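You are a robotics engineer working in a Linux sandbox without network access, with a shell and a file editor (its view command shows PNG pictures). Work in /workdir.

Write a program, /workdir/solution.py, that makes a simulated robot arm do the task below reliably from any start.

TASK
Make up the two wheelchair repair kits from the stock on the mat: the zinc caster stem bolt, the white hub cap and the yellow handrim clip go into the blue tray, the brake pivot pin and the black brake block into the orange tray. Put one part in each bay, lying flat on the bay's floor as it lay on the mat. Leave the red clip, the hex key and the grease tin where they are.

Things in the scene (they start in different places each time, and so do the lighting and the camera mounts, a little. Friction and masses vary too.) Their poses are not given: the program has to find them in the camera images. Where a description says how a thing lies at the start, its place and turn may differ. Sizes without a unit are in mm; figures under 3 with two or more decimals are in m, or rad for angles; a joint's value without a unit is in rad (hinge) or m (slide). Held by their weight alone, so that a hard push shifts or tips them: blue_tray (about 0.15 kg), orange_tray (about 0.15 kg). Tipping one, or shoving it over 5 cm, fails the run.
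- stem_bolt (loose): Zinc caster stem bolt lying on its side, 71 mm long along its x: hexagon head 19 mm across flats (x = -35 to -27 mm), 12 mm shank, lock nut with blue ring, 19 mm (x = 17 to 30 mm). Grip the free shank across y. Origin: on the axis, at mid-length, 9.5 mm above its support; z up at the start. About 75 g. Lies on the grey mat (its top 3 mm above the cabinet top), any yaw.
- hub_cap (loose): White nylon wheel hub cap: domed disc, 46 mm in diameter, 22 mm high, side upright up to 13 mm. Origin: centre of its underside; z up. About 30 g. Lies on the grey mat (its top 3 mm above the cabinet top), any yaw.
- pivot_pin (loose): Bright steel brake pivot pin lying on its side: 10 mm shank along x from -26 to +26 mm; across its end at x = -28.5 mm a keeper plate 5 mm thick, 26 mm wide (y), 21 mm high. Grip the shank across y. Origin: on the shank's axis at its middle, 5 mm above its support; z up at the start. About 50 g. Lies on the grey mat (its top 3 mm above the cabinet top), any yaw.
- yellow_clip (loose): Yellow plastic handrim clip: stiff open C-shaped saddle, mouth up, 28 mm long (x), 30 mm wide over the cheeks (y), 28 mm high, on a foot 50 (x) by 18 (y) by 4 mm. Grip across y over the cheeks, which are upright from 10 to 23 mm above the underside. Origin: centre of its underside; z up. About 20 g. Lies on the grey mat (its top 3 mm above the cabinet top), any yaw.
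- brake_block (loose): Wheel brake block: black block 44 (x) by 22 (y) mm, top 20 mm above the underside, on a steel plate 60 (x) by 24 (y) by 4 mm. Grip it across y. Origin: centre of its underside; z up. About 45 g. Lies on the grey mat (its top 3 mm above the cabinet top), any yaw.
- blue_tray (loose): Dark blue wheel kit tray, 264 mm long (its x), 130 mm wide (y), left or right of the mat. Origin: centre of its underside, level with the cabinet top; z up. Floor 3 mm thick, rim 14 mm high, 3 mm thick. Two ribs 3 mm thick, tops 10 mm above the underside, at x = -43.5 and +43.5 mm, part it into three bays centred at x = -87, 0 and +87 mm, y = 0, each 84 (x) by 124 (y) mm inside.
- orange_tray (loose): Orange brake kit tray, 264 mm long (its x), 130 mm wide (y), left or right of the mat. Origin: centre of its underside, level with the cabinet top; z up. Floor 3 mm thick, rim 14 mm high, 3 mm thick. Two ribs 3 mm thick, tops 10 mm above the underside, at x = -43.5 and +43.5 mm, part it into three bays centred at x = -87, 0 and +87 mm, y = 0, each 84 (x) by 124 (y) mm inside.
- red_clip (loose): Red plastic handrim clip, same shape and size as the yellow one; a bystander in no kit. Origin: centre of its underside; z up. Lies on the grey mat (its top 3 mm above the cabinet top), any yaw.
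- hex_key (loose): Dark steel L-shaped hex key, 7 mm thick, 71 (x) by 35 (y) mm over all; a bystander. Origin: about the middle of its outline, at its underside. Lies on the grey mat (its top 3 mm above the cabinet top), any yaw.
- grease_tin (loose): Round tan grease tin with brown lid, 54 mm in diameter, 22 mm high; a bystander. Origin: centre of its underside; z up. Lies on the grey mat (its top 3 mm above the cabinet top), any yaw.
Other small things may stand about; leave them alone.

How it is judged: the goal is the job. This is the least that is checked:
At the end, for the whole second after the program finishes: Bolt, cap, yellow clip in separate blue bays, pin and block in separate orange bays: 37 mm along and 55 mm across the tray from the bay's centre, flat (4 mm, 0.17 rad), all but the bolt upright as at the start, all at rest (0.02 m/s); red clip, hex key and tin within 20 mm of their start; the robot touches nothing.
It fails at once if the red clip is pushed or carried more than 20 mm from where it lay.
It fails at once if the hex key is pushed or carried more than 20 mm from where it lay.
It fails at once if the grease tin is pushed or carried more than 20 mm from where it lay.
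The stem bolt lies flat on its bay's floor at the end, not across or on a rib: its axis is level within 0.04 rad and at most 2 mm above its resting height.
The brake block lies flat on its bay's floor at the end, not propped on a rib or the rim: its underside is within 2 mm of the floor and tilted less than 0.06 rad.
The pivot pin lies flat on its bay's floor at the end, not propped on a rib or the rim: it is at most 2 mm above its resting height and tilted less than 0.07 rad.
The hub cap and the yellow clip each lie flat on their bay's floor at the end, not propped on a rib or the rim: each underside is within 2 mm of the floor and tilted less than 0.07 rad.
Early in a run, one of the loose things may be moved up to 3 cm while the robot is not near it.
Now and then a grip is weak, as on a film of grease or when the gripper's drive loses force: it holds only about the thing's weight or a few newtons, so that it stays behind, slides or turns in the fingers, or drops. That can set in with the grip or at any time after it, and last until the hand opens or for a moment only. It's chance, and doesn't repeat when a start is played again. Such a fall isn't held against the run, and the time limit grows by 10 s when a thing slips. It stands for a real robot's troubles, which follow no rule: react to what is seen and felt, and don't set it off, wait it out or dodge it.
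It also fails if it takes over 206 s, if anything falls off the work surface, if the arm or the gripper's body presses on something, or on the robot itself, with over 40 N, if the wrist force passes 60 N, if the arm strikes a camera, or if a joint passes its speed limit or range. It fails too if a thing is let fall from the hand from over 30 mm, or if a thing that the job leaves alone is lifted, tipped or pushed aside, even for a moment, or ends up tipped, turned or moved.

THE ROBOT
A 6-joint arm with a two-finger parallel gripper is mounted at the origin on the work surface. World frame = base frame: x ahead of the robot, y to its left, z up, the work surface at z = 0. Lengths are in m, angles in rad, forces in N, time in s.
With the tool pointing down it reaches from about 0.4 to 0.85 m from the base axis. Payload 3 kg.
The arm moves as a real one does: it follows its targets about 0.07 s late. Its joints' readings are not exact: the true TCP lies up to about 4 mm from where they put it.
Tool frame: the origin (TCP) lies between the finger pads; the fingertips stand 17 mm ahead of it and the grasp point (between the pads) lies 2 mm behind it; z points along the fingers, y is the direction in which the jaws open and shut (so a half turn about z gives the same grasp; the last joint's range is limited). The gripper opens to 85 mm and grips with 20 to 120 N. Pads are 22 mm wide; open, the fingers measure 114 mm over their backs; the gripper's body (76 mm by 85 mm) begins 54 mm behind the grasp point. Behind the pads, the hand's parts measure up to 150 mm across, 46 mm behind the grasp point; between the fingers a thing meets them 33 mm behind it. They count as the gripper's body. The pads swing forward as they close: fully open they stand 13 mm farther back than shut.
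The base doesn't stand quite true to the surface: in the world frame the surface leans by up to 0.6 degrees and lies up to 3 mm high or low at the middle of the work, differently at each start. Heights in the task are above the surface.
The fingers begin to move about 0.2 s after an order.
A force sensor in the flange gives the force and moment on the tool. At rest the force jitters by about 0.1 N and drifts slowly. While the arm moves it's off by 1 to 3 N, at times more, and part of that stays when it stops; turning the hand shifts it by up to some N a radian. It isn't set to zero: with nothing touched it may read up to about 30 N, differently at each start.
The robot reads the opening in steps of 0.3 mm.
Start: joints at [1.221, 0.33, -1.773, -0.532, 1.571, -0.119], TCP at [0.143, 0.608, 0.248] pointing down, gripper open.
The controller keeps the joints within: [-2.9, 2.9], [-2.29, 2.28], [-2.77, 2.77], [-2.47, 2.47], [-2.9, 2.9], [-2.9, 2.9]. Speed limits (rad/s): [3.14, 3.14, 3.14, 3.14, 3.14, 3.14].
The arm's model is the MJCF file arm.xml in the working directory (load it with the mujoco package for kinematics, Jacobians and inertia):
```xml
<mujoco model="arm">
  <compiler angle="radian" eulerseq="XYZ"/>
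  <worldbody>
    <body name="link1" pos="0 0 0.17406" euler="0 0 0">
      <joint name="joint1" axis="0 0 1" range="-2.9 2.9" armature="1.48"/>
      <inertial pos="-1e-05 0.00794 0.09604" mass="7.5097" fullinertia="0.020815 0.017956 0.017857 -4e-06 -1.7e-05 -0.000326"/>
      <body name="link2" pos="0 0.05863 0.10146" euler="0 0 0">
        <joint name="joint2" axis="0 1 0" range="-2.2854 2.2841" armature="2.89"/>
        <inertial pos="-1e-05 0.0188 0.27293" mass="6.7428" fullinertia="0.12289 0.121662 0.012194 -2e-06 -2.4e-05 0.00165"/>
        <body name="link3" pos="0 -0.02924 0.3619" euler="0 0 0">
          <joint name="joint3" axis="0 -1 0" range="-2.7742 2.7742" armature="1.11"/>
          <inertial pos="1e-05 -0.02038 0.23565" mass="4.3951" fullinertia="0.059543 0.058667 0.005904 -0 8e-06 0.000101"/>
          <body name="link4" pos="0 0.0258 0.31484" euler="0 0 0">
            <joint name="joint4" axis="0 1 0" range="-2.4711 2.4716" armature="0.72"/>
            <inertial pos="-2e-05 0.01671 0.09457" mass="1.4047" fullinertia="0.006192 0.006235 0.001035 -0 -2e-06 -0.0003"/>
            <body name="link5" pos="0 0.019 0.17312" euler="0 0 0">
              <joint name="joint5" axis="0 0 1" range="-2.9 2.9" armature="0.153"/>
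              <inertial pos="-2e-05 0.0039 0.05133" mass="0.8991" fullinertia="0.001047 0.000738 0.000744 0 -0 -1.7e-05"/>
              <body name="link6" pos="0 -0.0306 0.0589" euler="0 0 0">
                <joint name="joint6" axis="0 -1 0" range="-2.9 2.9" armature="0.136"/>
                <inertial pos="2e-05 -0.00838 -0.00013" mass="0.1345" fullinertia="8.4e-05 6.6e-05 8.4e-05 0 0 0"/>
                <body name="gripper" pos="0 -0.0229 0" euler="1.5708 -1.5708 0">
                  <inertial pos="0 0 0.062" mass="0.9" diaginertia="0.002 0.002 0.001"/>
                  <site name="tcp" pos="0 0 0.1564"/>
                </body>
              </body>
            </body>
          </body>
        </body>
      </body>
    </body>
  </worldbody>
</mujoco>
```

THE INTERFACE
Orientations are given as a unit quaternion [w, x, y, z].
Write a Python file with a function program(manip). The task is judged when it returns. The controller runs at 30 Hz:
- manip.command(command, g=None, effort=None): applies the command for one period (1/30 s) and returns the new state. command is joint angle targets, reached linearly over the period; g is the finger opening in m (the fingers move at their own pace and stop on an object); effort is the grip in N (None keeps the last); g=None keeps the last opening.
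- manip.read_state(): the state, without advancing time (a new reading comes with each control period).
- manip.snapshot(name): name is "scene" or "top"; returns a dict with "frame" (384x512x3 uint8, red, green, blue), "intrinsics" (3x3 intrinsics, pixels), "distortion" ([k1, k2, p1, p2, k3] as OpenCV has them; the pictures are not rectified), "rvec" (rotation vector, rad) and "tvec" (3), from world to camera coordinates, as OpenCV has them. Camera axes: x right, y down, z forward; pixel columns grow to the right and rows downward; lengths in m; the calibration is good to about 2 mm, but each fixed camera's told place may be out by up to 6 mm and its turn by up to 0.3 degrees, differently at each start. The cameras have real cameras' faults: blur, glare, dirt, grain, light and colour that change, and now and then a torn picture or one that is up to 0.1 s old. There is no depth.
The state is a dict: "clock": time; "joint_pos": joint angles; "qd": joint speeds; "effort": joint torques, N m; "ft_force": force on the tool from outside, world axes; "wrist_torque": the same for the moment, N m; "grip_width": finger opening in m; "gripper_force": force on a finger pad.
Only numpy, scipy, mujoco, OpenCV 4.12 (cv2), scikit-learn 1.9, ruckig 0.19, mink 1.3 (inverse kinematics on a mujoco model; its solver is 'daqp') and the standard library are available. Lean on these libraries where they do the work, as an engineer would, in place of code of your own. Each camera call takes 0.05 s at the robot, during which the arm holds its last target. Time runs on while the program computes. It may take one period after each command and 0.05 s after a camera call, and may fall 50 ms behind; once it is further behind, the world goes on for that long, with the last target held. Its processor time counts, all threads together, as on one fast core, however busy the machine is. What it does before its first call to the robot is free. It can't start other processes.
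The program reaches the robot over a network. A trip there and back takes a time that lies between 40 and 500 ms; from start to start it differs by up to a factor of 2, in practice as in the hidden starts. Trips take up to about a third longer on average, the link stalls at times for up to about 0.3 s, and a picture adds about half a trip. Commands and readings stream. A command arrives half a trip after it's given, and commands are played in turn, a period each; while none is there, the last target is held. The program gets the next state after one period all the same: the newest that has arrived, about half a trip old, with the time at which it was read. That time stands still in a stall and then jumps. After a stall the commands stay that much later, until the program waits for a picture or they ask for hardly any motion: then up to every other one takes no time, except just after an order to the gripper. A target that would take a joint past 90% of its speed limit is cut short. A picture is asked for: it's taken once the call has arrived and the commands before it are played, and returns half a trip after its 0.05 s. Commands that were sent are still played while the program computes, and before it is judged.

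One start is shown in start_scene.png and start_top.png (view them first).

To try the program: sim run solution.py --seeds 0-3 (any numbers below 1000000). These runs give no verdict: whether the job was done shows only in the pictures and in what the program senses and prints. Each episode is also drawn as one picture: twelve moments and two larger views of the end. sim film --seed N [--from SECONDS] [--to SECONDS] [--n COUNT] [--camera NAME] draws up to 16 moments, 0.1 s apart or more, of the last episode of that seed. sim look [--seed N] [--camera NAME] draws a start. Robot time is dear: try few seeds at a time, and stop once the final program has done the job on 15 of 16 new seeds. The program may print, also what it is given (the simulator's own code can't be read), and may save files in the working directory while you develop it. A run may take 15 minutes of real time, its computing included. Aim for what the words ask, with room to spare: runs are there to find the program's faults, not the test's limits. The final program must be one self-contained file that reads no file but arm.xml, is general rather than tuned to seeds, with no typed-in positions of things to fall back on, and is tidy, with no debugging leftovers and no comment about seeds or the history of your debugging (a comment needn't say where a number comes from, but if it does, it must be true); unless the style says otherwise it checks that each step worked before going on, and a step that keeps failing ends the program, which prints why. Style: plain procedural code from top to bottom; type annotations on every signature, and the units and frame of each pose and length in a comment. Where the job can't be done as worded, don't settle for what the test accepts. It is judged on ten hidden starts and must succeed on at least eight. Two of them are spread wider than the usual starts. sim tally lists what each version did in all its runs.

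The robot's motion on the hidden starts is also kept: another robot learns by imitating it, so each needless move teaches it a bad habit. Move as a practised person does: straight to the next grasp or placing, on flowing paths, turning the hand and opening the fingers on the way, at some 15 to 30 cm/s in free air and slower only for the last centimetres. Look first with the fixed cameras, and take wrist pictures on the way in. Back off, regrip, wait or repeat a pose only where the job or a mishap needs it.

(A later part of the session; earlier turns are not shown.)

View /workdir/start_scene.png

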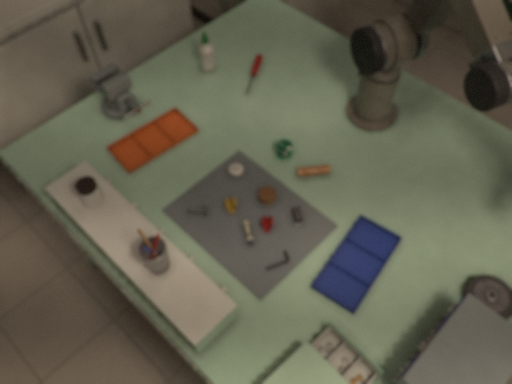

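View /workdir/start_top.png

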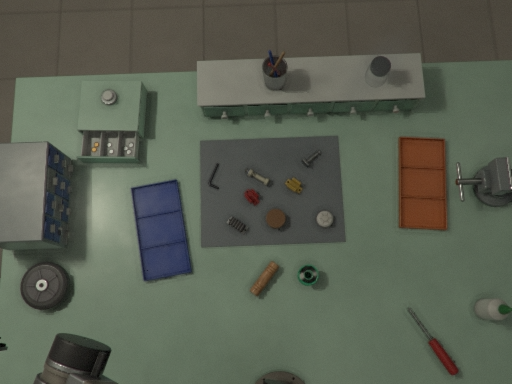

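```bash
cd /workdir; cat > solution.py <<'E'
"""Make up the two wheelchair repair kits from the parts on the mat.

Each top-camera picture is rectified onto the plane of the mat (the plan), where the things'
shapes are fitted to it. The round cap on the wrist, seen in the same pictures, ties the camera
to the arm. The height of the surface is felt for until it is known well enough.

Units are m, rad, N and s unless a comment says otherwise. There are two frames, both with z up:
  base frame: where the joint readings put the hand;
  map frame:  where the top camera's calibration puts things (some mm off the base frame).
A flat pose is [x, y, yaw]. A hand pose is [x, y, z, yaw] of the TCP with the tool pointing down;
its yaw is the heading of the tool's x axis, so the jaws close across it.
"""
from dataclasses import dataclass, field
from typing import Any

import cv2
import mink
import mujoco
import numpy as np
from ruckig import InputParameter, Ruckig, Trajectory
from scipy.optimize import least_squares
from scipy.signal import fftconvolve
from scipy.special import expit

cv2.setNumThreads(1)
Array = np.ndarray

# ---------------------------------------------------------------------------- the job


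@dataclass(frozen=True)
class Part:
    tray: str
    width: float    # m, between the pads when held
    along: float    # m, grasp point along the part's own x
    tips: float     # m, fingertips above the part's underside when held
    slack: float    # m, by how much the fingertips may miss that height


PARTS = {
    "pivot_pin": Part("orange", 0.010, -0.008, 0.0015, 0.0015),
    "stem_bolt": Part("blue", 0.012, -0.003, 0.0035, 0.0030),
    "hub_cap": Part("blue", 0.046, 0.0, 0.0040, 0.0035),
    "brake_block": Part("orange", 0.022, 0.0, 0.0085, 0.0050),
    "yellow_clip": Part("blue", 0.030, 0.0, 0.0095, 0.0060),
}
FLOOR = 0.003                       # m above the table: top of the mat and of the trays' floors
RIB, RIM = 0.010, 0.014             # m above the table
BAYS = (-0.087, 0.0, 0.087)         # m, bay centres along the tray's x
BAY_HALF = np.array([0.042, 0.062])     # m, tray frame
TRAY_HALF = np.array([0.132, 0.065])    # m, tray frame
CLUTTER_HEIGHT = 0.055              # m, allowed for any unknown thing on the way
EARLY = 20.0                        # s, until then things are looked at again on the way in
TRIES = 4                           # per part

# ---------------------------------------------------------------------------- the robot

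PERIOD = 1 / 30                     # s
GRIP = 20.0                         # N
PAD_HALF, FINGER = 0.011, 0.0145    # m: half a pad's width, a finger's thickness
INNER_REACH = 0.41                  # m from the base axis
WRIST_RANGE = 2.7                   # rad, used of the last joint's range
MARK_HEIGHT, MARK_RADIUS = 0.260, 0.0308    # m: the wrist's cap, above the TCP on the tool axis
TRAVEL = (0.28, 0.9, 5.0)           # m/s, m/s2, m/s3
RISE = (0.20, 1.0, 7.0)             # m/s, m/s2, m/s3
SINK = (0.15, 0.45, 2.5)            # m/s, m/s2, m/s3
TURN = (1.6, 5.0, 30.0)             # rad/s, rad/s2, rad/s3
CREEP = 0.003                       # m/s while feeling for the surface
LEAD = 0.001                        # m the target may run below the last reading (about 37 N)
TOUCH = 7.0                         # N
# The arm's outline as capsules: body, both ends (m, body frame), radius (m).
ARM_OUTLINE = (
    ("link2", (0, 0.03, 0), (0, 0.03, 0.36), 0.075),
    ("link3", (0, -0.02, 0), (0, 0.08, 0), 0.080),
    ("link3", (0, -0.03, 0), (0, -0.04, 0.31), 0.060),
    ("link4", (0, -0.10, 0), (0, 0.02, 0), 0.060),
    ("link4", (0, 0.019, 0), (0, 0.019, 0.2), 0.045),
    ("gripper", (0, 0, -0.09), (0, 0, 0.05), 0.046),
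    ("gripper", (0, -0.04, 0.09), (0, 0.04, 0.09), 0.035),
    ("gripper", (0, -0.03, 0.15), (0, 0.03, 0.15), 0.028),
)

# ---------------------------------------------------------------------------- how things look


def box(x0: float, x1: float, y0: float, y1: float, z0: float, z1: float) -> Array:
    """Corners (m) of a box given in mm."""
    return np.array([(x, y, z) for x in (x0, x1) for y in (y0, y1) for z in (z0, z1)]) / 1000


def disc(radius: float, z0: float, z1: float) -> Array:
    """Rim points (m) of an upright cylinder given in mm."""
    turns = np.linspace(0, 2 * np.pi, 16, endpoint=False)
    return np.array([(radius * np.cos(a), radius * np.sin(a), z) for a in turns for z in (z0, z1)]) / 1000


def clip_look(lips: tuple, saddle: tuple, foot: tuple) -> list:
    return [(lips, [box(-14, 14, -15, -9, 22, 28), box(-14, 14, 9, 15, 22, 28)]),
            (saddle, [box(-14, 14, -15, 15, 10, 23)]),
            ((-0.4, -0.5, -0.6), [box(-22, -18, -2, 2, 4, 4), box(18, 22, -2, 2, 4, 4)]),
            (foot, [box(-25, 25, -9, 9, 0, 4)])]


# Layers from the top down: (usual RGB relative to the mat's, less 1; convex solids in the thing's
# own frame, with z from its support).
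LOOKS = {
    "pivot_pin": [((0.2, 0.2, 0.2), [box(-31, -26, -13, 13, 20, 21)]),
                  ((0.24, 0.23, 0.2), [box(-26, 26, -2.5, 2.5, 9, 9)]),
                  ((-0.36, -0.38, -0.4), [box(-31, -26, -13, 13, 0, 21), box(-26, 26, -5, 5, 5, 5)])],
    "stem_bolt": [((0.4, 0.33, 0.18), [box(-35, -27, -9, 9, 12, 17), box(17, 25, -9, 9, 12, 17),
                                       box(-27, 5, -4.5, 4.5, 12, 13)]),
                  ((0.1, 0.05, -0.05), [box(5, 17, -4, 4, 12, 13), box(30, 34, -3, 3, 12, 13)]),
                  ((-0.25, -0.27, -0.3), [box(-35, -27, -11, 11, 3, 10), box(17, 30, -11, 11, 3, 10),
                                          box(-27, 36, -6, 6, 5, 10)])],
    "hub_cap": [((0.5, 0.44, 0.37), [disc(20, 16, 17)]),
                ((0.14, 0.1, 0.06), [disc(23, 2, 13)])],
    "brake_block": [((-0.15, -0.16, -0.17), [box(x - 2.2, x + 2.2, -10, 10, 20, 20) for x in range(-16, 17, 8)]),
                    ((-0.6, -0.6, -0.6), [box(-22, 22, -11, 11, 20, 20)]),
                    ((-0.5, -0.5, -0.5), [box(-22, 22, -11, 11, 4, 20), box(-28, 28, -2, 2, 5, 5)]),
                    ((0.05, 0.05, 0.05), [box(-30, 30, -12, 12, 2, 4)])],
    "yellow_clip": clip_look((0.4, 0.24, -0.25), (0.15, 0.0, -0.5), (0.28, 0.12, -0.33)),
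    "red_clip": clip_look((0.13, -0.42, -0.42), (-0.08, -0.6, -0.6), (0.03, -0.47, -0.47)),
    "grease_tin": [((0.05, -0.2, -0.38), [disc(27, 22, 22)]),
                   ((-0.2, -0.26, -0.32), [disc(27, 0, 22)])],
    "hex_key": [((-0.5, -0.5, -0.5), [box(-35.5, 35.5, -17.5, -10.5, 2, 5), box(28.5, 35.5, -17.5, 17.5, 2, 5)])],
}
TRAY_SOLID = box(-132, 132, -65, 65, -3, 11)    # z from the plan's plane
SHADE = -0.25                       # relative darkening just around a thing
ROUND = ("hub_cap", "grease_tin")
ONE_WAY = ("pivot_pin", "stem_bolt", "hex_key")     # these look different after a half turn
FOUND = 0.33                        # least correlation for a thing to count as seen
# From RGB to brightness and two colour differences.
OPPONENT = np.array([[1 / 3, 1 / 3, 1 / 3], [1, -1, 0], [0.5, 0.5, -1]], np.float32).T

# The plan: a grid over the arm's reach in the map frame, rows along x and columns along y.
CELL = 0.0025                       # m
CORNER = np.array([0.12, -0.66])    # m, cell [0, 0]
SIZE = (300, 528)
GRID = CORNER + CELL * np.moveaxis(np.indices(SIZE), 0, -1)
HALF = 19                           # cells from a template's centre to its edge
PATCH = CELL * (np.moveaxis(np.indices((2 * HALF + 1,) * 2), 0, -1) - HALF)    # m from its centre
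DETAIL = 0.010                      # m, changes wider than this count as lighting
NORMALS = np.array([(np.cos(a), np.sin(a)) for a in np.arange(16) * np.pi / 8], np.float32)

# ---------------------------------------------------------------------------- records


class Stop(Exception):
    """A step keeps failing; the message says why."""


@dataclass
class Robot:
    manip: Any
    arm: mink.Configuration
    task: mink.FrameTask
    state: dict         # the newest reading
    joints: Array       # rad, the last target
    hand: Array         # the last target as a hand pose, base frame


@dataclass
class View:
    eye: Array          # m, the camera's place, map frame
    colour: Array       # the plan in RGB, relative to the mat's colour
    seen: Array         # cells in the picture that the arm does not hide
    clear: Array        # of these, the cells on one plain ground: mat, table or a bay's floor
    ground: Array       # local mean of the colour
    detail: Array       # the colour less its local mean, in OPPONENT channels


@dataclass
class World:
    eye: Array          # m, the top camera's place, map frame
    mat: Array          # plan cells
    clutter: Array      # plan cells taken by unknown things
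    trays: dict = field(default_factory=dict)       # name -> flat pose, map frame
    things: dict = field(default_factory=dict)      # name -> flat pose, map frame
    scores: dict = field(default_factory=dict)      # name -> correlation when last seen
    unsure: set = field(default_factory=set)        # things not seen since they were moved
    marks: list = field(default_factory=list)       # [x, y, dx, dy] m: TCP (base), map less base
    # Kalman estimate of the weights of level_terms: the prior covers the surface's offset (m) and
    # lean (m/m) and the arm's own error.
    level: Array = field(default_factory=lambda: np.zeros(6))
    level_cov: Array = field(default_factory=lambda: np.diag([0.0021, 0.0045, 0.0045, 0.003, 0.0007, 0.0007]) ** 2)


@dataclass
class Grasp:
    pose: Array         # flat pose of the hand, map frame
    along: float        # m, of the grasp point along the hand's x from the part's origin
    opening: float      # m
    room: float         # m, least gap to the part or its neighbours on the way down
    support: float      # m above the table, what the part lies on
    under: float        # m above the table, the highest ground under the fingers


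# ---------------------------------------------------------------------------- plan geometry


def turned(yaw: float) -> Array:
    return np.array([[np.cos(yaw), -np.sin(yaw)], [np.sin(yaw), np.cos(yaw)]])


def outward(pose: Array, points: Array) -> Array:
    """Points (m) in the frame of a flat pose -> the frame that pose is given in."""
    return np.asarray(points)[..., :2] @ turned(pose[2]).T + pose[:2]


def inward(pose: Array, points: Array) -> Array:
    """The inverse of outward."""
    return (np.asarray(points)[..., :2] - pose[:2]) @ turned(pose[2])


def rectangle(half: Array) -> Array:
    """Corners (m) of a centred rectangle."""
    return half * np.array([[1, 1], [1, -1], [-1, -1], [-1, 1]])


def cells(points: Array) -> tuple[Array, Array]:
    """Rows and columns of points (m, map frame)."""
    index = np.clip(np.round((np.asarray(points)[..., :2] - CORNER) / CELL).astype(int), 0, np.array(SIZE) - 1)
    return index[..., 0], index[..., 1]


def covered(polygons: list) -> Array:
    """Cells under the convex hulls of some point sets (m, map frame)."""
    mask = np.zeros(SIZE, np.uint8)
    for points in polygons:
        fine = np.round(16 * (points - CORNER) / CELL)[:, ::-1].astype(np.int32)
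        cv2.fillConvexPoly(mask, cv2.convexHull(fine.copy()), 1, shift=4)
    return mask > 0


def around(point: Array, radius: float) -> Array:
    """Cells within a radius (m) of a point (m, map frame)."""
    row, column = cells(point)
    return cv2.circle(np.zeros(SIZE, np.uint8), (int(column), int(row)), round(radius / CELL), 1, -1) > 0


def grown(mask: Array, margin: float) -> Array:
    """A mask widened by a margin (m), or narrowed if that is negative."""
    kernel = cv2.getStructuringElement(cv2.MORPH_ELLIPSE, (2 * round(abs(margin) / CELL) + 1,) * 2)
    return (cv2.dilate if margin > 0 else cv2.erode)(mask.astype(np.uint8), kernel) > 0


def blurred(plan: Array, sigma: float) -> Array:
    """Gaussian blur; sigma in m."""
    return cv2.GaussianBlur(plan.astype(np.float32), (0, 0), sigma / CELL)


def distance_to(mask: Array) -> Array:
    """Each cell's distance (m) from the nearest cell of a mask."""
    return CELL * cv2.distanceTransform((~mask).astype(np.uint8), cv2.DIST_L2, 5)


def largest_blob(mask: Array) -> Array:
    count, labels, stats, _ = cv2.connectedComponentsWithStats(mask.astype(np.uint8))
    return labels == 1 + stats[1:, cv2.CC_STAT_AREA].argmax() if count > 1 else mask


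def solids_of(name: str) -> list:
    return [solid for _, solids in LOOKS[name] for solid in solids]


def footprint(name: str, pose: Array) -> Array:
    """Cells under a thing at a flat pose (map frame)."""
    return covered([outward(pose, solid) for solid in solids_of(name)])


def height_of(name: str) -> float:
    """m above its support, at most."""
    return max(0.022, np.vstack(solids_of(name))[:, 2].max())


def bay_pose(world: World, tray: str, bay: int) -> Array:
    """Flat pose of a bay's centre, map frame."""
    return np.r_[outward(world.trays[tray], [BAYS[bay], 0.0]), world.trays[tray][2]]


def tray_cells(world: World) -> Array:
    return covered([outward(pose, rectangle(TRAY_HALF)) for pose in world.trays.values()])


def bay_cells(world: World, tray: str, inset: float) -> Array:
    """Floors of a tray's bays, less an inset (m) along their walls."""
    return covered([outward(bay_pose(world, tray, bay), rectangle(BAY_HALF - inset)) for bay in range(3)])


def terrain(world: World) -> Array:
    """Height (m above the table) of mat and trays in each cell."""
    height = np.where(world.mat, FLOOR, 0.0)
    height[tray_cells(world)] = RIM
    for tray, pose in world.trays.items():
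        height[covered([outward(pose, rectangle(TRAY_HALF - 0.004))])] = RIB
        height[bay_cells(world, tray, 0.001)] = FLOOR
    return height


# ---------------------------------------------------------------------------- seeing


def camera_place(shot: dict) -> Array:
    """m, map frame."""
    return -cv2.Rodrigues(np.asarray(shot["rvec"], float))[0].T @ shot["tvec"]


def rectified(shot: dict, z: float) -> tuple[Array, Array]:
    """The picture on the plan's grid at height z (m, map frame), and the cells it covers."""
    turn = cv2.Rodrigues(np.asarray(shot["rvec"], float))[0]
    to_camera = np.column_stack([turn[:, 1] * CELL, turn[:, 0] * CELL, turn @ np.r_[CORNER, z] + shot["tvec"]])
    u, v = cv2.initUndistortRectifyMap(np.asarray(shot["intrinsics"]), np.asarray(shot["distortion"]),
                                       np.linalg.inv(to_camera), np.eye(3), SIZE[::-1], cv2.CV_32FC1)
    plan = cv2.remap(shot["frame"].astype(np.float32), u, v, cv2.INTER_CUBIC, borderMode=cv2.BORDER_REPLICATE)
    rows, columns = shot["frame"].shape[:2]
    return np.maximum(plan, 0) + 4, (u > 1) & (u < columns - 2) & (v > 1) & (v < rows - 2)


def arm_shadow(robot: Robot, joints: Array, eye: Array) -> Array:
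    """Discs [x, y, radius] (m, map frame) of the plan that the arm hides from the eye."""
    robot.arm.update(joints)
    discs = []
    for name, start, end, radius in ARM_OUTLINE:
        body = robot.arm.data.body(name)
        centres = body.xpos + np.linspace(start, end, 8) @ body.xmat.reshape(3, 3).T
        scale = (eye[2] / (eye[2] - centres[:, 2]))[:, None]
        discs.append(np.hstack([eye[:2] + (centres[:, :2] - eye[:2]) * scale, radius * scale]))
    return np.vstack(discs)


def hidden_cells(robot: Robot, eye: Array) -> Array:
    mask = np.zeros(SIZE, np.uint8)
    for x, y, radius in arm_shadow(robot, robot.joints, eye):
        centre = np.round((np.array([x, y]) - CORNER) / CELL)
        cv2.circle(mask, (int(centre[1]), int(centre[0])), round(radius / CELL), 1, -1)
    return mask > 0


def greenness(plan: Array) -> Array:
    light = np.log(blurred(plan, 0.003))
    return light[..., 1] - (light[..., 0] + light[..., 2]) / 2


def find_mat(plan: Array, seen: Array) -> Array:
    """Cells of the mat: the large grey rectangle on the green table ahead of the arm."""
    ahead = seen & (abs(GRID[..., 0] - 0.54) < 0.24) & (abs(GRID[..., 1]) < 0.32)
    green = greenness(plan)
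    low, high = np.percentile(green[ahead], [25, 75])
    grey = ahead & (green < (low + high) / 2) & (green > low - 0.6 * (high - low))
    warmth = blurred(np.log(plan[..., 0] / plan[..., 2]), 0.003)
    grey &= abs(warmth - np.median(warmth[grey])) < 0.25
    blob = largest_blob(grown(grown(grey, -0.012), 0.012))
    if blob.sum() * CELL ** 2 < 0.03:
        raise Stop("the mat is not to be seen")
    centre, size, degrees = cv2.minAreaRect(GRID[blob].astype(np.float32))
    pose, half = np.r_[centre, np.radians(degrees)], np.array(size) / 2
    # Move each side to where the picture steps from the dark mat to the light table.
    light, steps, sides = np.log(plan[..., 1]), np.arange(-0.03, 0.03, 0.001), np.zeros((2, 2))
    for axis in (0, 1):
        for end, sign in enumerate((-1, 1)):
            points = np.zeros((len(steps), 60, 2))
            points[..., axis] = sign * (half[axis] + steps[:, None])
            points[..., 1 - axis] = np.linspace(-0.9, 0.9, 60) * half[1 - axis]
            profile = sampled(light, outward(pose, points))
            sides[axis, end] = sign * (half[axis] + steps[2 + np.median(profile[4:] - profile[:-4], axis=1).argmax()])
    return covered([outward(pose, [(x, y) for x in sides[0] for y in sides[1]])])


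def sampled(plan: Array, points: Array) -> Array:
    """A plan's values at a 2-D array of points (m, map frame)."""
    at = ((points - CORNER) / CELL).astype(np.float32)
    return cv2.remap(plan, at[..., 1], at[..., 0], cv2.INTER_CUBIC, borderMode=cv2.BORDER_REPLICATE)


def find_clutter(world: World, plan: Array, seen: Array) -> Array:
    """Cells that show neither table, mat nor tray."""
    green = greenness(plan)
    known = grown(world.mat | tray_cells(world), 0.015)
    table = np.median(green[seen & ~known])
    odd = abs(green - table) > 0.7 * (table - np.median(green[world.mat]))
    return grown(grown(odd & seen & ~known, -0.0025), 0.005)


def outside(solid: Array, pose: Array, eye: Array, reach: Array) -> Array:
    """How far (m) points lie outside the outline that a solid at a flat pose (map frame) shows on
    the plan; reach holds the points' offsets along NORMALS in the solid's frame."""
    outline = solid[:, :2] + (solid[:, :2] - inward(pose, eye)) * solid[:, 2:] / (eye[2] - solid[:, 2:])
    return (reach - (NORMALS @ outline.T).max(axis=1, keepdims=True).astype(np.float32)).max(axis=0)


def tray_colour(colour: Array, tray: str) -> Array:
    """How blue or how orange each cell is."""
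    return (colour[..., 2 if tray == "blue" else 0] - colour[..., 1]) / colour.sum(axis=2)


def fit_tray(tint: Array, seen: Array, pose: Array, eye: Array) -> Array:
    """Flat pose (map frame) of the tray outline that best fits the tinted cells near a pose."""
    inside = seen & covered([outward(pose, rectangle(TRAY_HALF))])
    if inside.sum() * CELL ** 2 < 0.008:
        return pose
    share = np.clip(tint / (0.6 * np.percentile(tint[inside], 60)), 0, 1)
    for band, soft, stride in ((0.045, 0.005, 7), (0.009, 0.001, 1)):
        near = (seen & covered([outward(pose, rectangle(TRAY_HALF + band))])
                & ~covered([outward(pose, rectangle(TRAY_HALF - band))]))
        points, wanted, start = GRID[near][::stride], share[near][::stride], pose

        def misfit(step: Array) -> Array:
            trial = start + step * [0.001, 0.001, 0.01]
            reach = NORMALS[::4] @ inward(trial, points).T
            outline = TRAY_SOLID[:, :2] + (TRAY_SOLID[:, :2] - inward(trial, eye)) * TRAY_SOLID[:, 2:] / eye[2]
            gap = (reach - (NORMALS[::4] @ outline.T).max(axis=1, keepdims=True)).max(axis=0)
            return np.r_[expit(-gap / soft) - wanted, 0.02 * step]

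        pose = start + least_squares(misfit, np.zeros(3), method="lm", ftol=1e-3).x * [0.001, 0.001, 0.01]
    return pose


def find_tray(colour: Array, seen: Array, tray: str, eye: Array) -> Array:
    """Flat pose of a tray, map frame."""
    tint = tray_colour(colour, tray)
    blob = largest_blob(grown(grown(seen & (blurred(tint, 0.003) > 0.045), -0.018), 0.018))
    if not 0.5 < blob.sum() * CELL ** 2 / (4 * TRAY_HALF.prod()) < 1.5:
        raise Stop(f"the {tray} tray is not to be seen")
    centre, size, degrees = cv2.minAreaRect(GRID[blob].astype(np.float32))
    yaw = np.radians(degrees) + (np.pi / 2 if size[0] < size[1] else 0)
    return fit_tray(tint, seen, np.r_[centre, (yaw + np.pi / 2) % np.pi - np.pi / 2], eye)


def make_view(world: World, colour: Array, seen: Array) -> View:
    """Takes the lighting out of the plan, on each kind of ground by itself."""
    grounds = [grown(world.mat, -0.005), ~grown(world.mat | tray_cells(world), 0.0075) & ~world.clutter]
    grounds += [bay_cells(world, tray, 0.005) for tray in world.trays]
    ground, clear = colour.copy(), np.zeros(SIZE, bool)
    for mask in grounds:
        mask = mask & seen
        x, y, width, height = cv2.boundingRect(mask.astype(np.uint8))
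        if width:
            crop = np.s_[y:y + height, x:x + width]
            weight = mask[crop][..., None].astype(np.float32)
            sums = blurred(np.dstack([colour[crop] * weight, weight]), DETAIL)
            np.divide(sums[..., :3], sums[..., 3:], out=ground[crop], where=weight > 0)
            clear |= mask
    return View(world.eye, colour, seen, clear, ground, (colour - ground) @ OPPONENT)


def template(name: str, pose: Array, centre: Array, eye: Array) -> tuple[Array, Array]:
    """A thing at a flat pose as seen on the PATCH about a centre (m, map frame): the detail that
    each layer and the shade around it add, and the weight of each cell."""
    reach = NORMALS @ inward(pose, centre + PATCH.reshape(-1, 2)).T.astype(np.float32)
    layers, free, nearest = [], 1.0, np.inf
    for _, solids in LOOKS[name]:
        gap = np.min([outside(solid, pose, eye, reach) for solid in solids], axis=0)
        cover = expit(-gap / 0.0008)
        layers.append(free * cover)
        free, nearest = free * (1 - cover), np.minimum(nearest, gap)
    layers.append(free * expit((0.003 - nearest) / 0.002))
    stack = np.stack(layers, axis=1).reshape(*PATCH.shape[:2], -1)
    weight = np.minimum(2.5 * blurred(1 - free.reshape(PATCH.shape[:2]), 0.003), 1)
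    return stack - blurred(stack, DETAIL), weight[..., None]


def contrasts(name: str, view: View, point: Array) -> Array:
    """Usual contrast of each of a thing's layers with the ground near a point (m, map frame)."""
    near = around(point, 0.05) & view.clear
    ground = np.median(view.ground[near], axis=0) if near.any() else np.ones(3)
    light = np.clip(ground.mean(), 1, 1.1) if np.ptp(ground) < 0.15 else 1.0
    rows = [light * (1 + np.array(colour)) - ground for colour, _ in LOOKS[name]] + [SHADE * ground]
    return np.array(rows, np.float32) @ OPPONENT


def window(plan: Array, top: int, left: int, rows: int, columns: int) -> Array:
    """A block of a plan's cells with a template's margin all round; zero beyond the plan."""
    block = np.zeros((rows + 2 * HALF, columns + 2 * HALF) + plan.shape[2:], plan.dtype)
    down, right = max(HALF - top, 0), max(HALF - left, 0)
    part = plan[top - HALF + down:top + rows + HALF, left - HALF + right:left + columns + HALF]
    block[down:down + part.shape[0], right:right + part.shape[1]] = part
    return block


def correlation(name: str, view: View, pose: Array) -> float:
    """How well a thing at a flat pose (map frame) matches the view, at most 1."""
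    at = cells(pose)
    layers, weight = template(name, pose, GRID[at], view.eye)
    expected, detail = layers @ contrasts(name, view, pose), window(view.detail, *at, 1, 1)
    power = (weight * expected ** 2).sum()
    return float((weight * expected * detail).sum() / np.sqrt(power * ((weight * detail ** 2).sum() + 0.03 * power)))


def correlation_map(name: str, view: View, region: Array) -> tuple[Array, Array]:
    """The best correlation in each cell of a region, and the yaw (rad, map frame) that gives it."""
    left, top, columns, rows = cv2.boundingRect(region.astype(np.uint8))
    centre = GRID[top + rows // 2, left + columns // 2]
    detail, colours = window(view.detail, top, left, rows, columns), contrasts(name, view, centre)
    yaws = np.radians(np.arange(0, 1 if name in ROUND else 360 if name in ONE_WAY else 180, 12))
    layers, weights = map(np.array, zip(*(template(name, np.r_[centre, yaw], centre, view.eye) for yaw in yaws)))
    expected = layers @ colours
    power = (weights * expected ** 2).sum(axis=(1, 2, 3))[:, None, None]
    match = fftconvolve(np.moveaxis(detail, 2, 0)[None], np.moveaxis(weights * expected, 3, 1)[..., ::-1, ::-1],
                        "valid", axes=(2, 3)).sum(axis=1)
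    energy = fftconvolve((detail ** 2).sum(axis=2)[None], weights[:, ::-1, ::-1, 0], "valid", axes=(1, 2))
    scores = match / np.sqrt(power * (energy + 0.03 * power))
    best, yaw = np.zeros(SIZE), np.zeros(SIZE)
    best[top:top + rows, left:left + columns] = scores.max(axis=0)
    yaw[top:top + rows, left:left + columns] = yaws[scores.argmax(axis=0)]
    return best * region, yaw


def refined(name: str, view: View, pose: Array) -> Array:
    """The flat pose (map frame) near a rough one that best explains the view. The layers may take
    any colour here, as glare and reflections change them."""
    at, scale = cells(pose), np.array([0.001, 0.001, 0.0 if name in ROUND else 0.03])
    starts = [pose]
    if name in PARTS and name not in ROUND:
        flips = (0.0, np.pi) if name in ONE_WAY else (0.0,)
        starts = [np.r_[outward(pose, [slide, 0.0]), pose[2] + flip]
                  for flip in flips for slide in (-0.008, -0.004, 0.0, 0.004, 0.008)]
    weight = np.sqrt(np.max([template(name, start, GRID[at], view.eye)[1] for start in starts[::2]], axis=0))
    weight = weight * window(view.clear, *at, 1, 1)[..., None]
    detail = (weight * window(view.detail, *at, 1, 1)).reshape(-1, 3)

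    def misfit(trial: Array) -> Array:
        layers = (weight * template(name, trial, GRID[at], view.eye)[0]).reshape(len(detail), -1)
        colours = np.linalg.solve(layers.T @ layers + 0.5 * np.eye(layers.shape[1]), layers.T @ detail)
        return (detail - layers @ colours).ravel()

    def polished(start: Array) -> tuple[float, Array]:
        fit = least_squares(lambda x: np.r_[misfit(start + (x - 10) * scale), 0.02 * (x - 10)], np.full(3, 10.0),
                            method="lm", diff_step=0.02, ftol=5e-3, max_nfev=24)
        return fit.cost, start + (fit.x - 10) * scale

    starts.sort(key=lambda start: (misfit(start) ** 2).sum())
    return min((polished(start) for start in starts[:2]), key=lambda result: result[0])[1]


def peak(scores: Array, yaws: Array) -> tuple[float, Array]:
    """The best correlation of a map and its flat pose (map frame)."""
    at = np.unravel_index(scores.argmax(), SIZE)
    return scores[at], np.r_[GRID[at], yaws[at]]


def note(world: World, view: View, name: str, rough: Array) -> None:
    """Records a thing seen near a flat pose (map frame)."""
    world.things[name] = refined(name, view, rough)
    world.scores[name] = correlation(name, view, world.things[name])
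    world.unsure.discard(name)


def find_things(world: World, view: View) -> None:
    """Finds everything on the mat, the clearest match first."""
    free = world.mat & view.clear
    maps = {name: correlation_map(name, view, free) for name in LOOKS}
    while maps:
        name = max(maps, key=lambda other: maps[other][0][free].max())
        scores, yaws = maps.pop(name)
        score, pose = peak(scores * free, yaws)
        if score < FOUND:
            raise Stop(f"the {name} is not to be seen on the mat")
        note(world, view, name, pose)
        free &= ~around(pose, 0.045)


def in_sight(world: World, view: View, name: str) -> bool:
    return bool(view.seen[grown(footprint(name, world.things[name]), 0.005)].all())


def taken_by_others(world: World, name: str) -> Array:
    """Cells under the other things whose places are known."""
    return covered([outward(pose, solid) for other, pose in world.things.items()
                    if other != name and other not in world.unsure for solid in solids_of(other)])


def track(world: World, view: View, name: str) -> None:
    """Confirms a thing where it was, or finds it near there; if neither, it becomes unsure."""
    pose = world.things[name]
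    if name not in world.unsure and correlation(name, view, pose) > 0.88 * world.scores[name]:
        return
    region = around(pose, 0.045) & view.seen & ~grown(taken_by_others(world, name), 0.008)
    score, pose = peak(*correlation_map(name, view, region)) if region.any() else (0.0, pose)
    if score > max(FOUND, 0.7 * world.scores[name]):
        note(world, view, name, pose)
    elif name in PARTS:
        world.unsure.add(name)


def search(world: World, view: View, name: str) -> None:
    """Looks for a lost part wherever the view shows something unaccounted for."""
    free = grown(view.clear & ~grown(taken_by_others(world, name), 0.012), -0.0025)
    strength = blurred(np.linalg.norm(view.detail, axis=2) * free, 0.008) * around(world.things[name], 0.3)
    results = []
    for _ in range(3):
        spot = GRID[np.unravel_index(strength.argmax(), SIZE)]
        results.append(peak(*correlation_map(name, view, around(spot, 0.03))))
        strength *= ~around(spot, 0.05)
    score, pose = max(results, key=lambda result: result[0])
    if score > 0.45:
        note(world, view, name, pose)


def find_mark(robot: Robot, world: World, shot: dict) -> None:
    """Measures how far from its place in the base frame the camera sees the wrist's cap."""
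    place = robot.hand[:2]
    light = np.log(rectified(shot, robot.hand[2] + MARK_HEIGHT)[0])
    away = place - world.eye[:2]
    turns = np.arctan2(away[1], away[0]) + np.linspace(-1.75, 1.75, 36)     # the rim that stands free
    rim = np.column_stack([np.cos(turns), np.sin(turns)])
    shift = np.zeros(2)
    for step in (0.0012, 0.0003):
        trials = shift + step * (np.indices((25, 25)).reshape(2, -1).T - 12)
        outer, inner = (sampled(light, place + trials[:, None] + (MARK_RADIUS + side) * rim) for side in (0.0013, -0.0013))
        edge = np.sqrt(np.linalg.norm(outer - inner, axis=2)).mean(axis=1)
        shift = trials[edge.argmax()]
    if edge.max() > 0.45:
        world.marks.append(np.r_[place, shift])


def to_base(world: World, point: Array) -> Array:
    """A point (m) from the map frame to the base frame, trusting the nearest marks most."""
    if not world.marks:
        return point[:2].copy()
    marks = np.array(world.marks)
    weights = 1 / (0.15 ** 2 + ((marks[:, :2] - point[:2]) ** 2).sum(axis=1))
    weights *= 1 / (1 + ((marks[:, 2:] - np.median(marks[:, 2:], axis=0)) ** 2).sum(axis=1) / 0.003 ** 2)
    return point[:2] - weights @ marks[:, 2:] / weights.sum()


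def survey(robot: Robot) -> World:
    """The first look: mat, trays, clutter and all the things."""
    shot = robot.manip.snapshot("top")
    eye = camera_place(shot)
    plan, seen = rectified(shot, FLOOR)
    seen &= ~hidden_cells(robot, eye)
    world = World(eye, find_mat(plan, seen), np.zeros(SIZE, bool))
    colour = plan / np.median(plan[world.mat], axis=0)
    for tray in ("blue", "orange"):
        world.trays[tray] = find_tray(colour, seen & ~world.mat, tray, eye)
    world.clutter = find_clutter(world, plan, seen)
    find_things(world, make_view(world, colour, seen))
    return world


def look(robot: Robot, world: World, held: str = "") -> View:
    """Takes a picture and brings up to date whatever the arm leaves in sight."""
    shot = robot.manip.snapshot("top")
    plan, seen = rectified(shot, FLOOR)
    seen &= ~hidden_cells(robot, world.eye)
    colour = plan / np.median(plan[world.mat & seen], axis=0)
    find_mark(robot, world, shot)
    for tray, pose in world.trays.items():
        world.trays[tray] = fit_tray(tray_colour(colour, tray), seen, pose, world.eye)
    view = make_view(world, colour, seen)
    for name in LOOKS:
        if name != held and in_sight(world, view, name):
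            track(world, view, name)
    robot.state = robot.manip.read_state()
    return view


# ---------------------------------------------------------------------------- surface height


def level_terms(point: Array) -> Array:
    """The table's height (m, base frame) at a point (m) is these terms times World.level: a
    leaning plane, the arm's error with reach, and an offset of its own for either side."""
    x, y = point[:2]
    return np.array([1.0, x - 0.55, y, np.hypot(x, y) - 0.6, expit((y - 0.24) / 0.02), expit((-y - 0.24) / 0.02)])


def level_at(world: World, terms: Array) -> tuple[float, float]:
    """A height or a difference of heights (m) and the most by which it may be wrong (m)."""
    return terms @ world.level, 3 * np.sqrt(terms @ world.level_cov @ terms)


def learn_level(world: World, terms: Array, felt: float, sigma: float) -> None:
    """Takes in a felt height or difference (m) with its standard error (m), unless it is absurd."""
    spread = terms @ world.level_cov @ terms + sigma ** 2
    surprise = felt - terms @ world.level
    if surprise ** 2 < 16 * spread:
        gain = world.level_cov @ terms / spread
        world.level = world.level + gain * surprise
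        world.level_cov = world.level_cov - np.outer(gain, gain) * spread


# ---------------------------------------------------------------------------- moving


def tip_reach(opening: float) -> float:
    """How far (m) the fingertips stand ahead of the TCP at an opening (m). The pads swing on an
    arc, from 17 mm when shut to 4 mm when fully open."""
    return np.sqrt(0.0575 ** 2 - (opening / 2 - 0.0057) ** 2) - 0.0402


def hand_at(robot: Robot, joints: Array) -> Array:
    """Hand pose (base frame) for joint angles (rad)."""
    robot.arm.update(joints)
    tcp = robot.arm.data.site("tcp")
    return np.r_[tcp.xpos, np.arctan2(tcp.xmat[3], tcp.xmat[0])]


def joints_for(robot: Robot, hand: Array, rounds: int) -> Array:
    """Joint angles (rad) for a hand pose (base frame), solved from the last target."""
    down = mink.SO3.from_z_radians(hand[3]) @ mink.SO3.from_x_radians(np.pi)
    robot.task.set_target(mink.SE3.from_rotation_and_translation(down, hand[:3]))
    robot.arm.update(robot.joints)
    for _ in range(rounds):
        robot.arm.integrate_inplace(mink.solve_ik(robot.arm, [robot.task], 1.0, "daqp", damping=1e-6), 1.0)
    return robot.arm.q


def step(robot: Robot, hand: Array, opening: float | None = None) -> None:
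    """Commands a hand pose (base frame) and perhaps an opening (m) for one period."""
    robot.joints, robot.hand = joints_for(robot, hand, 2), np.array(hand)
    robot.state = robot.manip.command(robot.joints, opening, GRIP)


def nearest_yaw(robot: Robot, point: Array, yaw: float) -> float:
    """Of the yaws (rad) a half turn apart that give the same grasp at a point (m, base frame),
    the one within the wrist's range that takes the least turning."""
    yaws = yaw + np.pi * np.arange(-4, 5)
    yaws = yaws[abs(np.arctan2(point[1], point[0]) - yaws) < WRIST_RANGE]
    return yaws[abs(yaws - robot.hand[3]).argmin()]


def ramp(distance: float, limits: tuple, least_time: float = 0.0) -> Array:
    """Share of a distance (m or rad) done after each period, from rest to rest."""
    request, course = InputParameter(1), Trajectory(1)
    distance = max(abs(distance), 1e-6)
    request.current_position, request.target_position = [0.0], [distance]
    request.max_velocity, request.max_acceleration, request.max_jerk = ([limit] for limit in limits)
    Ruckig(1).calculate(request, course)
    count = int(np.ceil(max(course.duration, least_time) / PERIOD))
    return np.array([course.at_time(t)[0][0] for t in np.linspace(0, course.duration, count + 1)[1:]]) / distance


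def route(start: Array, goal: Array, share: Array) -> Array:
    """Points (m) at shares of the way between two points: straight, or bowed clear of the base."""
    line = start[:2] + share[:, None] * (goal[:2] - start[:2])
    probe = np.linspace(0.1, 0.9, 17)
    radii = np.linalg.norm(start[:2] + probe[:, None] * (goal[:2] - start[:2]), axis=1)
    least = min(INNER_REACH, np.linalg.norm(start[:2]), np.linalg.norm(goal[:2]))
    bow = max(0.0, ((least - radii) / (probe * (1 - probe))).max())
    return line * (1 + bow * share * (1 - share) / np.linalg.norm(line, axis=1))[:, None]


def safe_height(world: World, start: Array, goal: Array, load: str) -> float:
    """Height (m, base frame) at which fingertips or a load pass over everything on a route."""
    way = route(start, goal, np.linspace(0, 1, 40))
    top = RIM
    for name, pose in world.things.items():
        if name != load and np.linalg.norm(way - pose[:2], axis=1).min() < 0.085:
            top = max(top, FLOOR + height_of(name))
    if distance_to(world.clutter)[cells(way)].min() < 0.05:
        top = CLUTTER_HEIGHT
    return top + 0.016 + max(level_at(world, level_terms(point))[0] for point in (start, goal))


def arc(start: Array, goal: Array, safe: float) -> Array:
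    """Hand poses (base frame), one a period, that rise, cross and sink in one flowing motion and
    cross only with the TCP above a safe height (m)."""
    length, turn = np.linalg.norm(goal[:2] - start[:2]), goal[3] - start[3]
    cruise = max(safe + 0.012, goal[2])
    lift, glide, drop = max(cruise - start[2], 0.0), min(cruise - start[2], 0.0), goal[2] - cruise
    rise, sink = ramp(lift, RISE), ramp(drop, SINK)
    cross = ramp(np.hypot(length, glide), TRAVEL, PERIOD * len(ramp(turn, TURN)))
    swept = length + 0.05 * abs(turn)
    cross_from = max(0, np.sum(start[2] + lift * rise < safe - 0.008) - np.sum(swept * cross < 0.002))
    arrival = cross_from + np.sum(swept * (1 - cross) > 0.001)
    sink_from = max(len(rise), arrival - np.sum(cruise + drop * sink > safe - 0.004))
    ticks = np.arange(max(cross_from + len(cross), sink_from + len(sink)))
    rise, cross, sink = (np.interp(ticks - begin, np.arange(len(shares)), shares, left=0.0)
                         for begin, shares in ((0, rise), (cross_from, cross), (sink_from, sink)))
    return np.column_stack([route(start, goal, cross), start[2] + lift * rise + glide * cross + drop * sink,
                            start[3] + turn * cross])


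def holding(robot: Robot) -> bool:
    return robot.state["grip_width"] > 0.005


def travel(robot: Robot, world: World, goal: Array, opening: float) -> None:
    """Takes the empty hand to a hand pose (base frame), setting the opening (m) on the way."""
    safe = safe_height(world, robot.hand, goal, "") + tip_reach(0.0)
    for hand in arc(robot.hand, goal, safe):
        step(robot, hand, opening if hand[2] > safe - 0.01 else None)


def carry(robot: Robot, world: World, goal: Array, name: str) -> bool:
    """Takes the held part to a hand pose (base frame). If it is lost, brakes and returns False."""
    part = PARTS[name]
    path = arc(robot.hand, goal, safe_height(world, robot.hand, goal, name) + tip_reach(part.width) + part.tips)
    for index, hand in enumerate(path):
        step(robot, hand)
        if not holding(robot):
            for tick in index + np.cumsum(np.linspace(1, 0, 10)[1:]):
                step(robot, [np.interp(tick, np.arange(len(path)), column) for column in path.T])
            world.things[name][:2] = path[max(index - 20, 0), :2]
            return False
    return True


def feel_down(robot: Robot, lowest: float) -> float | None:
    """Creeps down until the hand meets something, and returns the TCP's height (m, base frame)
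    there, or None if the lowest height (m) is reached. Contact is stiff and the readings come late,
    so the target never leads the last reading by more than LEAD."""
    top = robot.hand[2]
    forces, heights = [robot.state["ft_force"][2]], [top]
    for _ in range(round(12 / PERIOD)):
        read = hand_at(robot, robot.state["joint_pos"])[2]
        z = min(robot.hand[2], max(robot.hand[2] - CREEP * PERIOD, min(read, top) - LEAD, lowest))
        step(robot, np.r_[robot.hand[:2], z, robot.hand[3]])
        forces.append(robot.state["ft_force"][2])
        heights.append(hand_at(robot, robot.state["joint_pos"])[2])
        if min(forces[-2:]) > np.median(forces) + TOUCH:
            return heights[-1]
        if heights[-1] < lowest + 0.0002:
            break
    return None


def ease_to(robot: Robot, z: float, opening: float) -> None:
    """Eases the TCP to a height (m, base frame) close by as the fingers set off for an opening (m)."""
    start = robot.hand
    for share in ramp(z - start[2], RISE):
        step(robot, start + share * np.array([0, 0, z - start[2], 0]), opening)


def await_fingers(robot: Robot, low: float, high: float) -> bool:
    """Holds still until the opening is read between two widths (m); False if it never is."""
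    for _ in range(round(1.5 / PERIOD)):
        if low < robot.state["grip_width"] < high:
            return True
        step(robot, robot.hand)
    return False


def viewpoint(robot: Robot, world: World, point: Array, radius: float, yaw: float) -> Array:
    """A hand pose (base frame) close to a point (m) and on the way there, from which the arm leaves
    a radius (m) around the point in the camera's sight."""
    bearing = np.arctan2(*(robot.hand[:2] - point[:2])[::-1])
    places = [point[:2] + gap * np.array([np.cos(bearing + side), np.sin(bearing + side)])
              for gap in np.arange(0.08, 0.4, 0.02) for side in np.radians(np.arange(0, 360, 20))]
    places.sort(key=lambda place: np.linalg.norm(place - robot.hand[:2]) + 1.3 * np.linalg.norm(place - point[:2]))
    free = distance_to(world.clutter) > 0.06
    far = GRID[world.mat][:, 0].max() - 0.02
    for place in places:
        if np.linalg.norm(place) > INNER_REACH and place[0] < far and free[cells(place)]:
            z = safe_height(world, place, point, "") + tip_reach(0.0) + 0.012
            hand = np.r_[place, z, nearest_yaw(robot, place, yaw)]
            discs = arm_shadow(robot, joints_for(robot, hand, 5), world.eye)
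            if (np.linalg.norm(discs[:, :2] - point[:2], axis=1) > discs[:, 2] + radius).all():
                return hand
    raise Stop("the arm cannot get out of the camera's way")


# ---------------------------------------------------------------------------- choosing


def bay_of(world: World, name: str) -> int | None:
    """The bay of its own tray that a part was seen to lie in, clear of the walls."""
    outline = outward(world.things[name], np.vstack(solids_of(name)))
    for bay in range(3):
        if (abs(inward(bay_pose(world, PARTS[name].tray, bay), outline)) < BAY_HALF - 0.0005).all():
            return bay
    return None


def parts_to_do(world: World) -> list:
    """The parts that do not yet have a bay of their tray to themselves."""
    taken, left = set(), []
    for name, part in PARTS.items():
        place = (part.tray, bay_of(world, name))
        if place[1] is None or place in taken:
            left.append(name)
        taken.add(place)
    return left


def choose_bay(world: World, name: str) -> int:
    """The nearest free bay. The cap needs the hand across the tray, so the bay with the most room
    beside it is kept for the cap."""
    tray = PARTS[name].tray
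    others = np.array([pose for other, pose in world.things.items() if other != name])
    free = [bay for bay in range(3) if not (abs(inward(bay_pose(world, tray, bay), others)) < BAY_HALF).all(axis=1).any()]
    if not free:
        raise Stop(f"the {tray} tray has no free bay for the {name}")
    free.sort(key=lambda bay: np.linalg.norm(bay_pose(world, tray, bay)[:2] - world.things[name][:2]))
    if tray == PARTS["hub_cap"].tray and "hub_cap" in parts_to_do(world):
        gaps = distance_to(world.clutter)
        room = {bay: min(0.05, gaps[cells(outward(bay_pose(world, tray, bay), [[0, -0.06], [0, 0.06]]))].min())
                for bay in free}
        roomy = [bay for bay in free if room[bay] > max(room.values()) - 0.005]
        if name == "hub_cap":
            return roomy[0]
        if len(roomy) == 1 and len(free) > 1:
            free.remove(roomy[0])
    return free[0]


def plan_grasp(world: World, name: str, heading: float) -> Grasp:
    """The grasp that leaves the fingers the most room; a round part is taken with a yaw near the
    heading (rad, map frame)."""
    part, pose = PARTS[name], world.things[name]
    ground = terrain(world)
    support = min(FLOOR, ground[footprint(name, pose)].max())
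    gaps = distance_to(taken_by_others(world, name) | world.clutter | (ground > support + part.tips + part.slack))
    finger = np.array([(x, y) for x in np.linspace(-PAD_HALF, PAD_HALF, 7) for y in np.linspace(0, FINGER, 4)])
    if name in ROUND:
        options = [(heading + turn, 0.0, 0.002 * abs(turn)) for turn in np.radians(np.arange(-90, 90, 10))]
    else:
        options = [(pose[2], part.along + slide, 0.4 * abs(slide)) for slide in (0.0, -0.003, 0.003)]
    best = None
    for yaw, along, cost in options:
        hand = np.r_[outward(np.r_[pose[:2], yaw], [along, 0.0]), yaw]
        for margin in np.arange(0.012, 0.0035, -0.001):
            side = finger + [0, part.width / 2 + margin]
            fingers = cells(outward(hand, np.vstack([side, -side])))
            room = min(margin, gaps[fingers].min() - CELL / 2)
            if best is None or room - cost > best[0]:
                best = (room - cost, Grasp(hand, along, part.width + 2 * margin, room, support, ground[fingers].max()))
    return best[1]


def cap_heading(world: World) -> float:
    """The hand's yaw (rad, map frame) for setting the cap down: jaws along the bay's long side."""
    return world.trays[PARTS["hub_cap"].tray][2]


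def choose_part(robot: Robot, world: World, names: list) -> str:
    """A part with room for the fingers, and of these the nearest. While the surface's height is
    unknown the pin is preferred: it has to be felt for anyway, and that serves the others too."""
    def cost(name: str) -> float:
        grasp = plan_grasp(world, name, cap_heading(world))
        felt = level_at(world, level_terms(grasp.pose))[1] < 0.005
        return (np.linalg.norm(grasp.pose[:2] - robot.hand[:2]) + 200 * max(0.0, 0.008 - grasp.room)
                + (0.0 if felt else 150 * PARTS[name].slack))

    return min(names, key=cost)


# ---------------------------------------------------------------------------- the steps


def locate(robot: Robot, world: World, name: str) -> None:
    """Finds a part that is not where it was last seen, moving the arm out of the way as needed."""
    for radius in (0.06, 0.12, 0.2):
        travel(robot, world, viewpoint(robot, world, world.things[name], radius, robot.hand[3]), PARTS[name].width + 0.024)
        view = look(robot, world)
        if name in world.unsure:
            search(world, view, name)
        if name not in world.unsure:
            return
    raise Stop(f"the {name} is lost, or no longer lies as it did")


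def pick(robot: Robot, world: World, name: str) -> tuple[Grasp, float] | None:
    """Grips a part. Returns the grasp and the TCP's height (m) above the table as the level
    estimate has it there, or None if the fingers did not close on the part."""
    part = PARTS[name]
    grasp = plan_grasp(world, name, cap_heading(world))
    if robot.state["clock"] < EARLY:
        travel(robot, world, viewpoint(robot, world, grasp.pose, 0.05, grasp.pose[2]), grasp.opening)
        look(robot, world)
        if name in world.unsure:
            return None
        grasp = plan_grasp(world, name, cap_heading(world))
    if grasp.room < 0.001:
        raise Stop(f"there is no room for the fingers beside the {name}")
    place, terms = to_base(world, grasp.pose), level_terms(grasp.pose)
    yaw = nearest_yaw(robot, place, grasp.pose[2])
    level, doubt = level_at(world, terms)
    height = max(grasp.support + part.tips, grasp.under + 0.001) + tip_reach(part.width)
    if doubt > part.slack:
        contact = grasp.under + tip_reach(grasp.opening)
        travel(robot, world, np.r_[place, level + contact + doubt, yaw], grasp.opening)
        felt = feel_down(robot, level + contact - doubt - 0.002)
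        if felt is not None:
            learn_level(world, terms, felt - contact, 0.0002)
            level = felt - contact
    else:
        travel(robot, world, np.r_[place, level + height, yaw], grasp.opening)
    ease_to(robot, level + height, 0.0)
    look(robot, world, name)
    for _ in range(round(1.5 / PERIOD)):
        if robot.state["gripper_force"] > 0.5 * GRIP or not holding(robot):
            break
        step(robot, robot.hand)
    print(f"{robot.state['clock']:5.1f} s  {name}: gripped at {1000 * robot.state['grip_width']:.1f} mm")
    grasp.along *= np.cos(yaw - grasp.pose[2])
    grasp.pose[2] = yaw
    if abs(robot.state["grip_width"] - part.width) < 0.004:
        return grasp, robot.hand[2]
    ease_to(robot, robot.hand[2], grasp.opening)
    await_fingers(robot, grasp.opening - 0.003, 1.0)
    world.unsure.add(name)
    return None


def place(robot: Robot, world: World, name: str, grasp: Grasp, taken_at: float) -> bool:
    """Sets the held part down in a free bay; taken_at is the TCP's height (m, base frame) when it
    was gripped. Returns False if the part was lost on the way."""
    part, bay = PARTS[name], choose_bay(world, name)
    part_turn = world.things[name][2] - grasp.pose[2]
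    world.unsure.add(name)

    def goal_at(z: float) -> Array:
        """Hand pose (base frame) at a height (m) that has the part over the middle of the bay."""
        centre = bay_pose(world, part.tray, bay)
        yaw = nearest_yaw(robot, centre, centre[2] + (0.0 if name in ROUND else np.pi / 2))
        return np.r_[to_base(world, outward(np.r_[centre[:2], yaw], [grasp.along, 0.0])), z, yaw]

    terms = level_terms(goal_at(0.0)) - level_terms(grasp.pose)
    difference, doubt = level_at(world, terms)
    resting = taken_at + FLOOR - grasp.support
    if robot.state["clock"] < EARLY:
        hover = safe_height(world, robot.hand, goal_at(0.0), name) + tip_reach(part.width) + part.tips + 0.012
        if not carry(robot, world, goal_at(hover), name):
            return False
        look(robot, world, name)
    if not carry(robot, world, goal_at(resting + difference + max(doubt, 0.001)), name):
        return False
    z = robot.hand[2]
    if doubt > 0.003:
        felt = feel_down(robot, resting + difference - doubt)
        z = robot.hand[2] if felt is None else felt + 0.0005
        if felt is not None and holding(robot):
            learn_level(world, terms, felt - resting, 0.0004)
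    ease_to(robot, z, part.width + 0.010)
    world.things[name] = np.r_[bay_pose(world, part.tray, bay)[:2], robot.hand[3] + part_turn]
    look(robot, world, name)
    if not await_fingers(robot, part.width + 0.004, 1.0):
        raise Stop(f"the fingers do not let go of the {name}")
    return True


def make_up_kits(robot: Robot) -> None:
    world = survey(robot)
    tries = dict.fromkeys(PARTS, 0)
    while True:
        left = parts_to_do(world)
        doubtful = [name for name in left if name in world.unsure] or ([] if left else sorted(world.unsure))
        if doubtful:
            locate(robot, world, doubtful[0])
            continue
        if not left:
            return
        name = choose_part(robot, world, left)
        tries[name] += 1
        if tries[name] > TRIES:
            raise Stop(f"the {name} is not in its bay after {TRIES} tries")
        gripped = pick(robot, world, name)
        if gripped is None:
            print(f"{robot.state['clock']:5.1f} s  {name}: missed")
        elif place(robot, world, name, *gripped):
            print(f"{robot.state['clock']:5.1f} s  {name}: set down")
        else:
            print(f"{robot.state['clock']:5.1f} s  {name}: slipped from the fingers")


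def program(manip: Any) -> None:
    arm = mink.Configuration(mujoco.MjModel.from_xml_path("arm.xml"))
    task = mink.FrameTask("tcp", "site", position_cost=1.0, orientation_cost=1.0)
    state = manip.read_state()
    robot = Robot(manip, arm, task, state, np.array(state["joint_pos"]), np.zeros(4))
    robot.hand = hand_at(robot, robot.joints)
    try:
        make_up_kits(robot)
    except Stop as reason:
        print(f"Stopped: {reason}.")
    else:
        print(f"{robot.state['clock']:5.1f} s  both kits are made up; each part was seen in its bay.")
E
python dev/mkset.py | grep top; cat > dev/off.py <<'E'
import sys,pickle,time; sys.path.insert(0,'.')
import numpy as np, cv2, solution as S, mink, mujoco
np.set_printoptions(precision=2,suppress=True,linewidth=200)
Q0=np.array([1.221,0.33,-1.773,-0.532,1.571,-0.119])
class M:
    def __init__(s,shot): s.shot=shot
    def snapshot(s,n): return s.shot
    def read_state(s): return {'clock':0}
def robot(shot,q=Q0):
    r=S.Robot(M(shot),mink.Configuration(mujoco.MjModel.from_xml_path('arm.xml')),mink.FrameTask('tcp','site',1.,1.),{},np.array(q),None); r.hand=S.hand_at(r,r.joints); return r
def draw(shot,w,z=2,extra=None):
    im=S.rectified(shot,S.FLOOR)[0]; im=np.clip(im*115/np.median(im[w.mat]),0,255).astype(np.uint8)
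    im[w.clutter]=im[w.clutter]//2+np.array([100,0,100],np.uint8)
    o=cv2.resize(im,None,fx=z,fy=z,interpolation=cv2.INTER_CUBIC); eye=w.eye
    def poly(p,c):
        q=((p-S.CORNER)/S.CELL+0.5)*z-0.5; cv2.polylines(o,[cv2.convexHull((q[:,::-1]*16).astype(np.int32).copy())],True,c,1,cv2.LINE_AA,4)
    cs=[(255,0,0),(0,255,255),(0,255,0),(255,255,0),(255,0,255),(255,255,255),(0,0,255),(0,160,255)]
    for n,c in zip(S.LOOKS,cs):
        if n not in w.things or n in w.unsure: continue
        P=S.outward(w.things[n],np.vstack(S.solids_of(n))); h=np.vstack(S.solids_of(n))[:,2:]
        poly(P+(P-eye[:2])*h/eye[2],c); poly(S.outward(w.things[n],[[0,0],[.02,0]]),c)
    for t in w.trays:
        for b in range(3): poly(S.outward(S.bay_pose(w,t,b),S.rectangle(S.BAY_HALF)),(255,255,255))
    poly(S.GRID[w.mat],(0,0,0))
    return o[::-1,::-1,::-1]
if __name__=='__main__':
    L=pickle.load(open('data/looks.pkl','rb')); W={}; A=[]
    for s in L:
        if s==88 or 'top' not in L[s]: continue
        r=robot(L[s]['top']); t=time.process_time()
        try: w=S.survey(r)
        except S.Stop as e: print(s,e); continue
        t=time.process_time()-t; W[s]=w; g=S.GRID[w.mat]*1000
        sc=np.array([w.scores[n] for n in S.LOOKS]); room=np.array([S.plan_grasp(w,n,S.cap_heading(w)).room*1000 for n in S.PARTS]); A.append(np.r_[sc,room,t])
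        if sc.min()<.5 or room.min()<6 or abs(np.r_[g.min(0),g.max(0)]-[415,-200,725,200]).max()>4: print(s,g.min(0),g.max(0),sc,room,'%.2f'%t)
    print(np.median(A,0),np.min(A,0),sep='\n')
    T=np.array([np.r_[w.trays['blue'],w.trays['orange']] for w in W.values()]).reshape(-1,3); T[:,1]=abs(T[:,1]); print(T.min(0),T.max(0))
    pickle.dump(W,open('data/W.pkl','wb'))
E
OMP_NUM_THREADS=1 python dev/off.py
```

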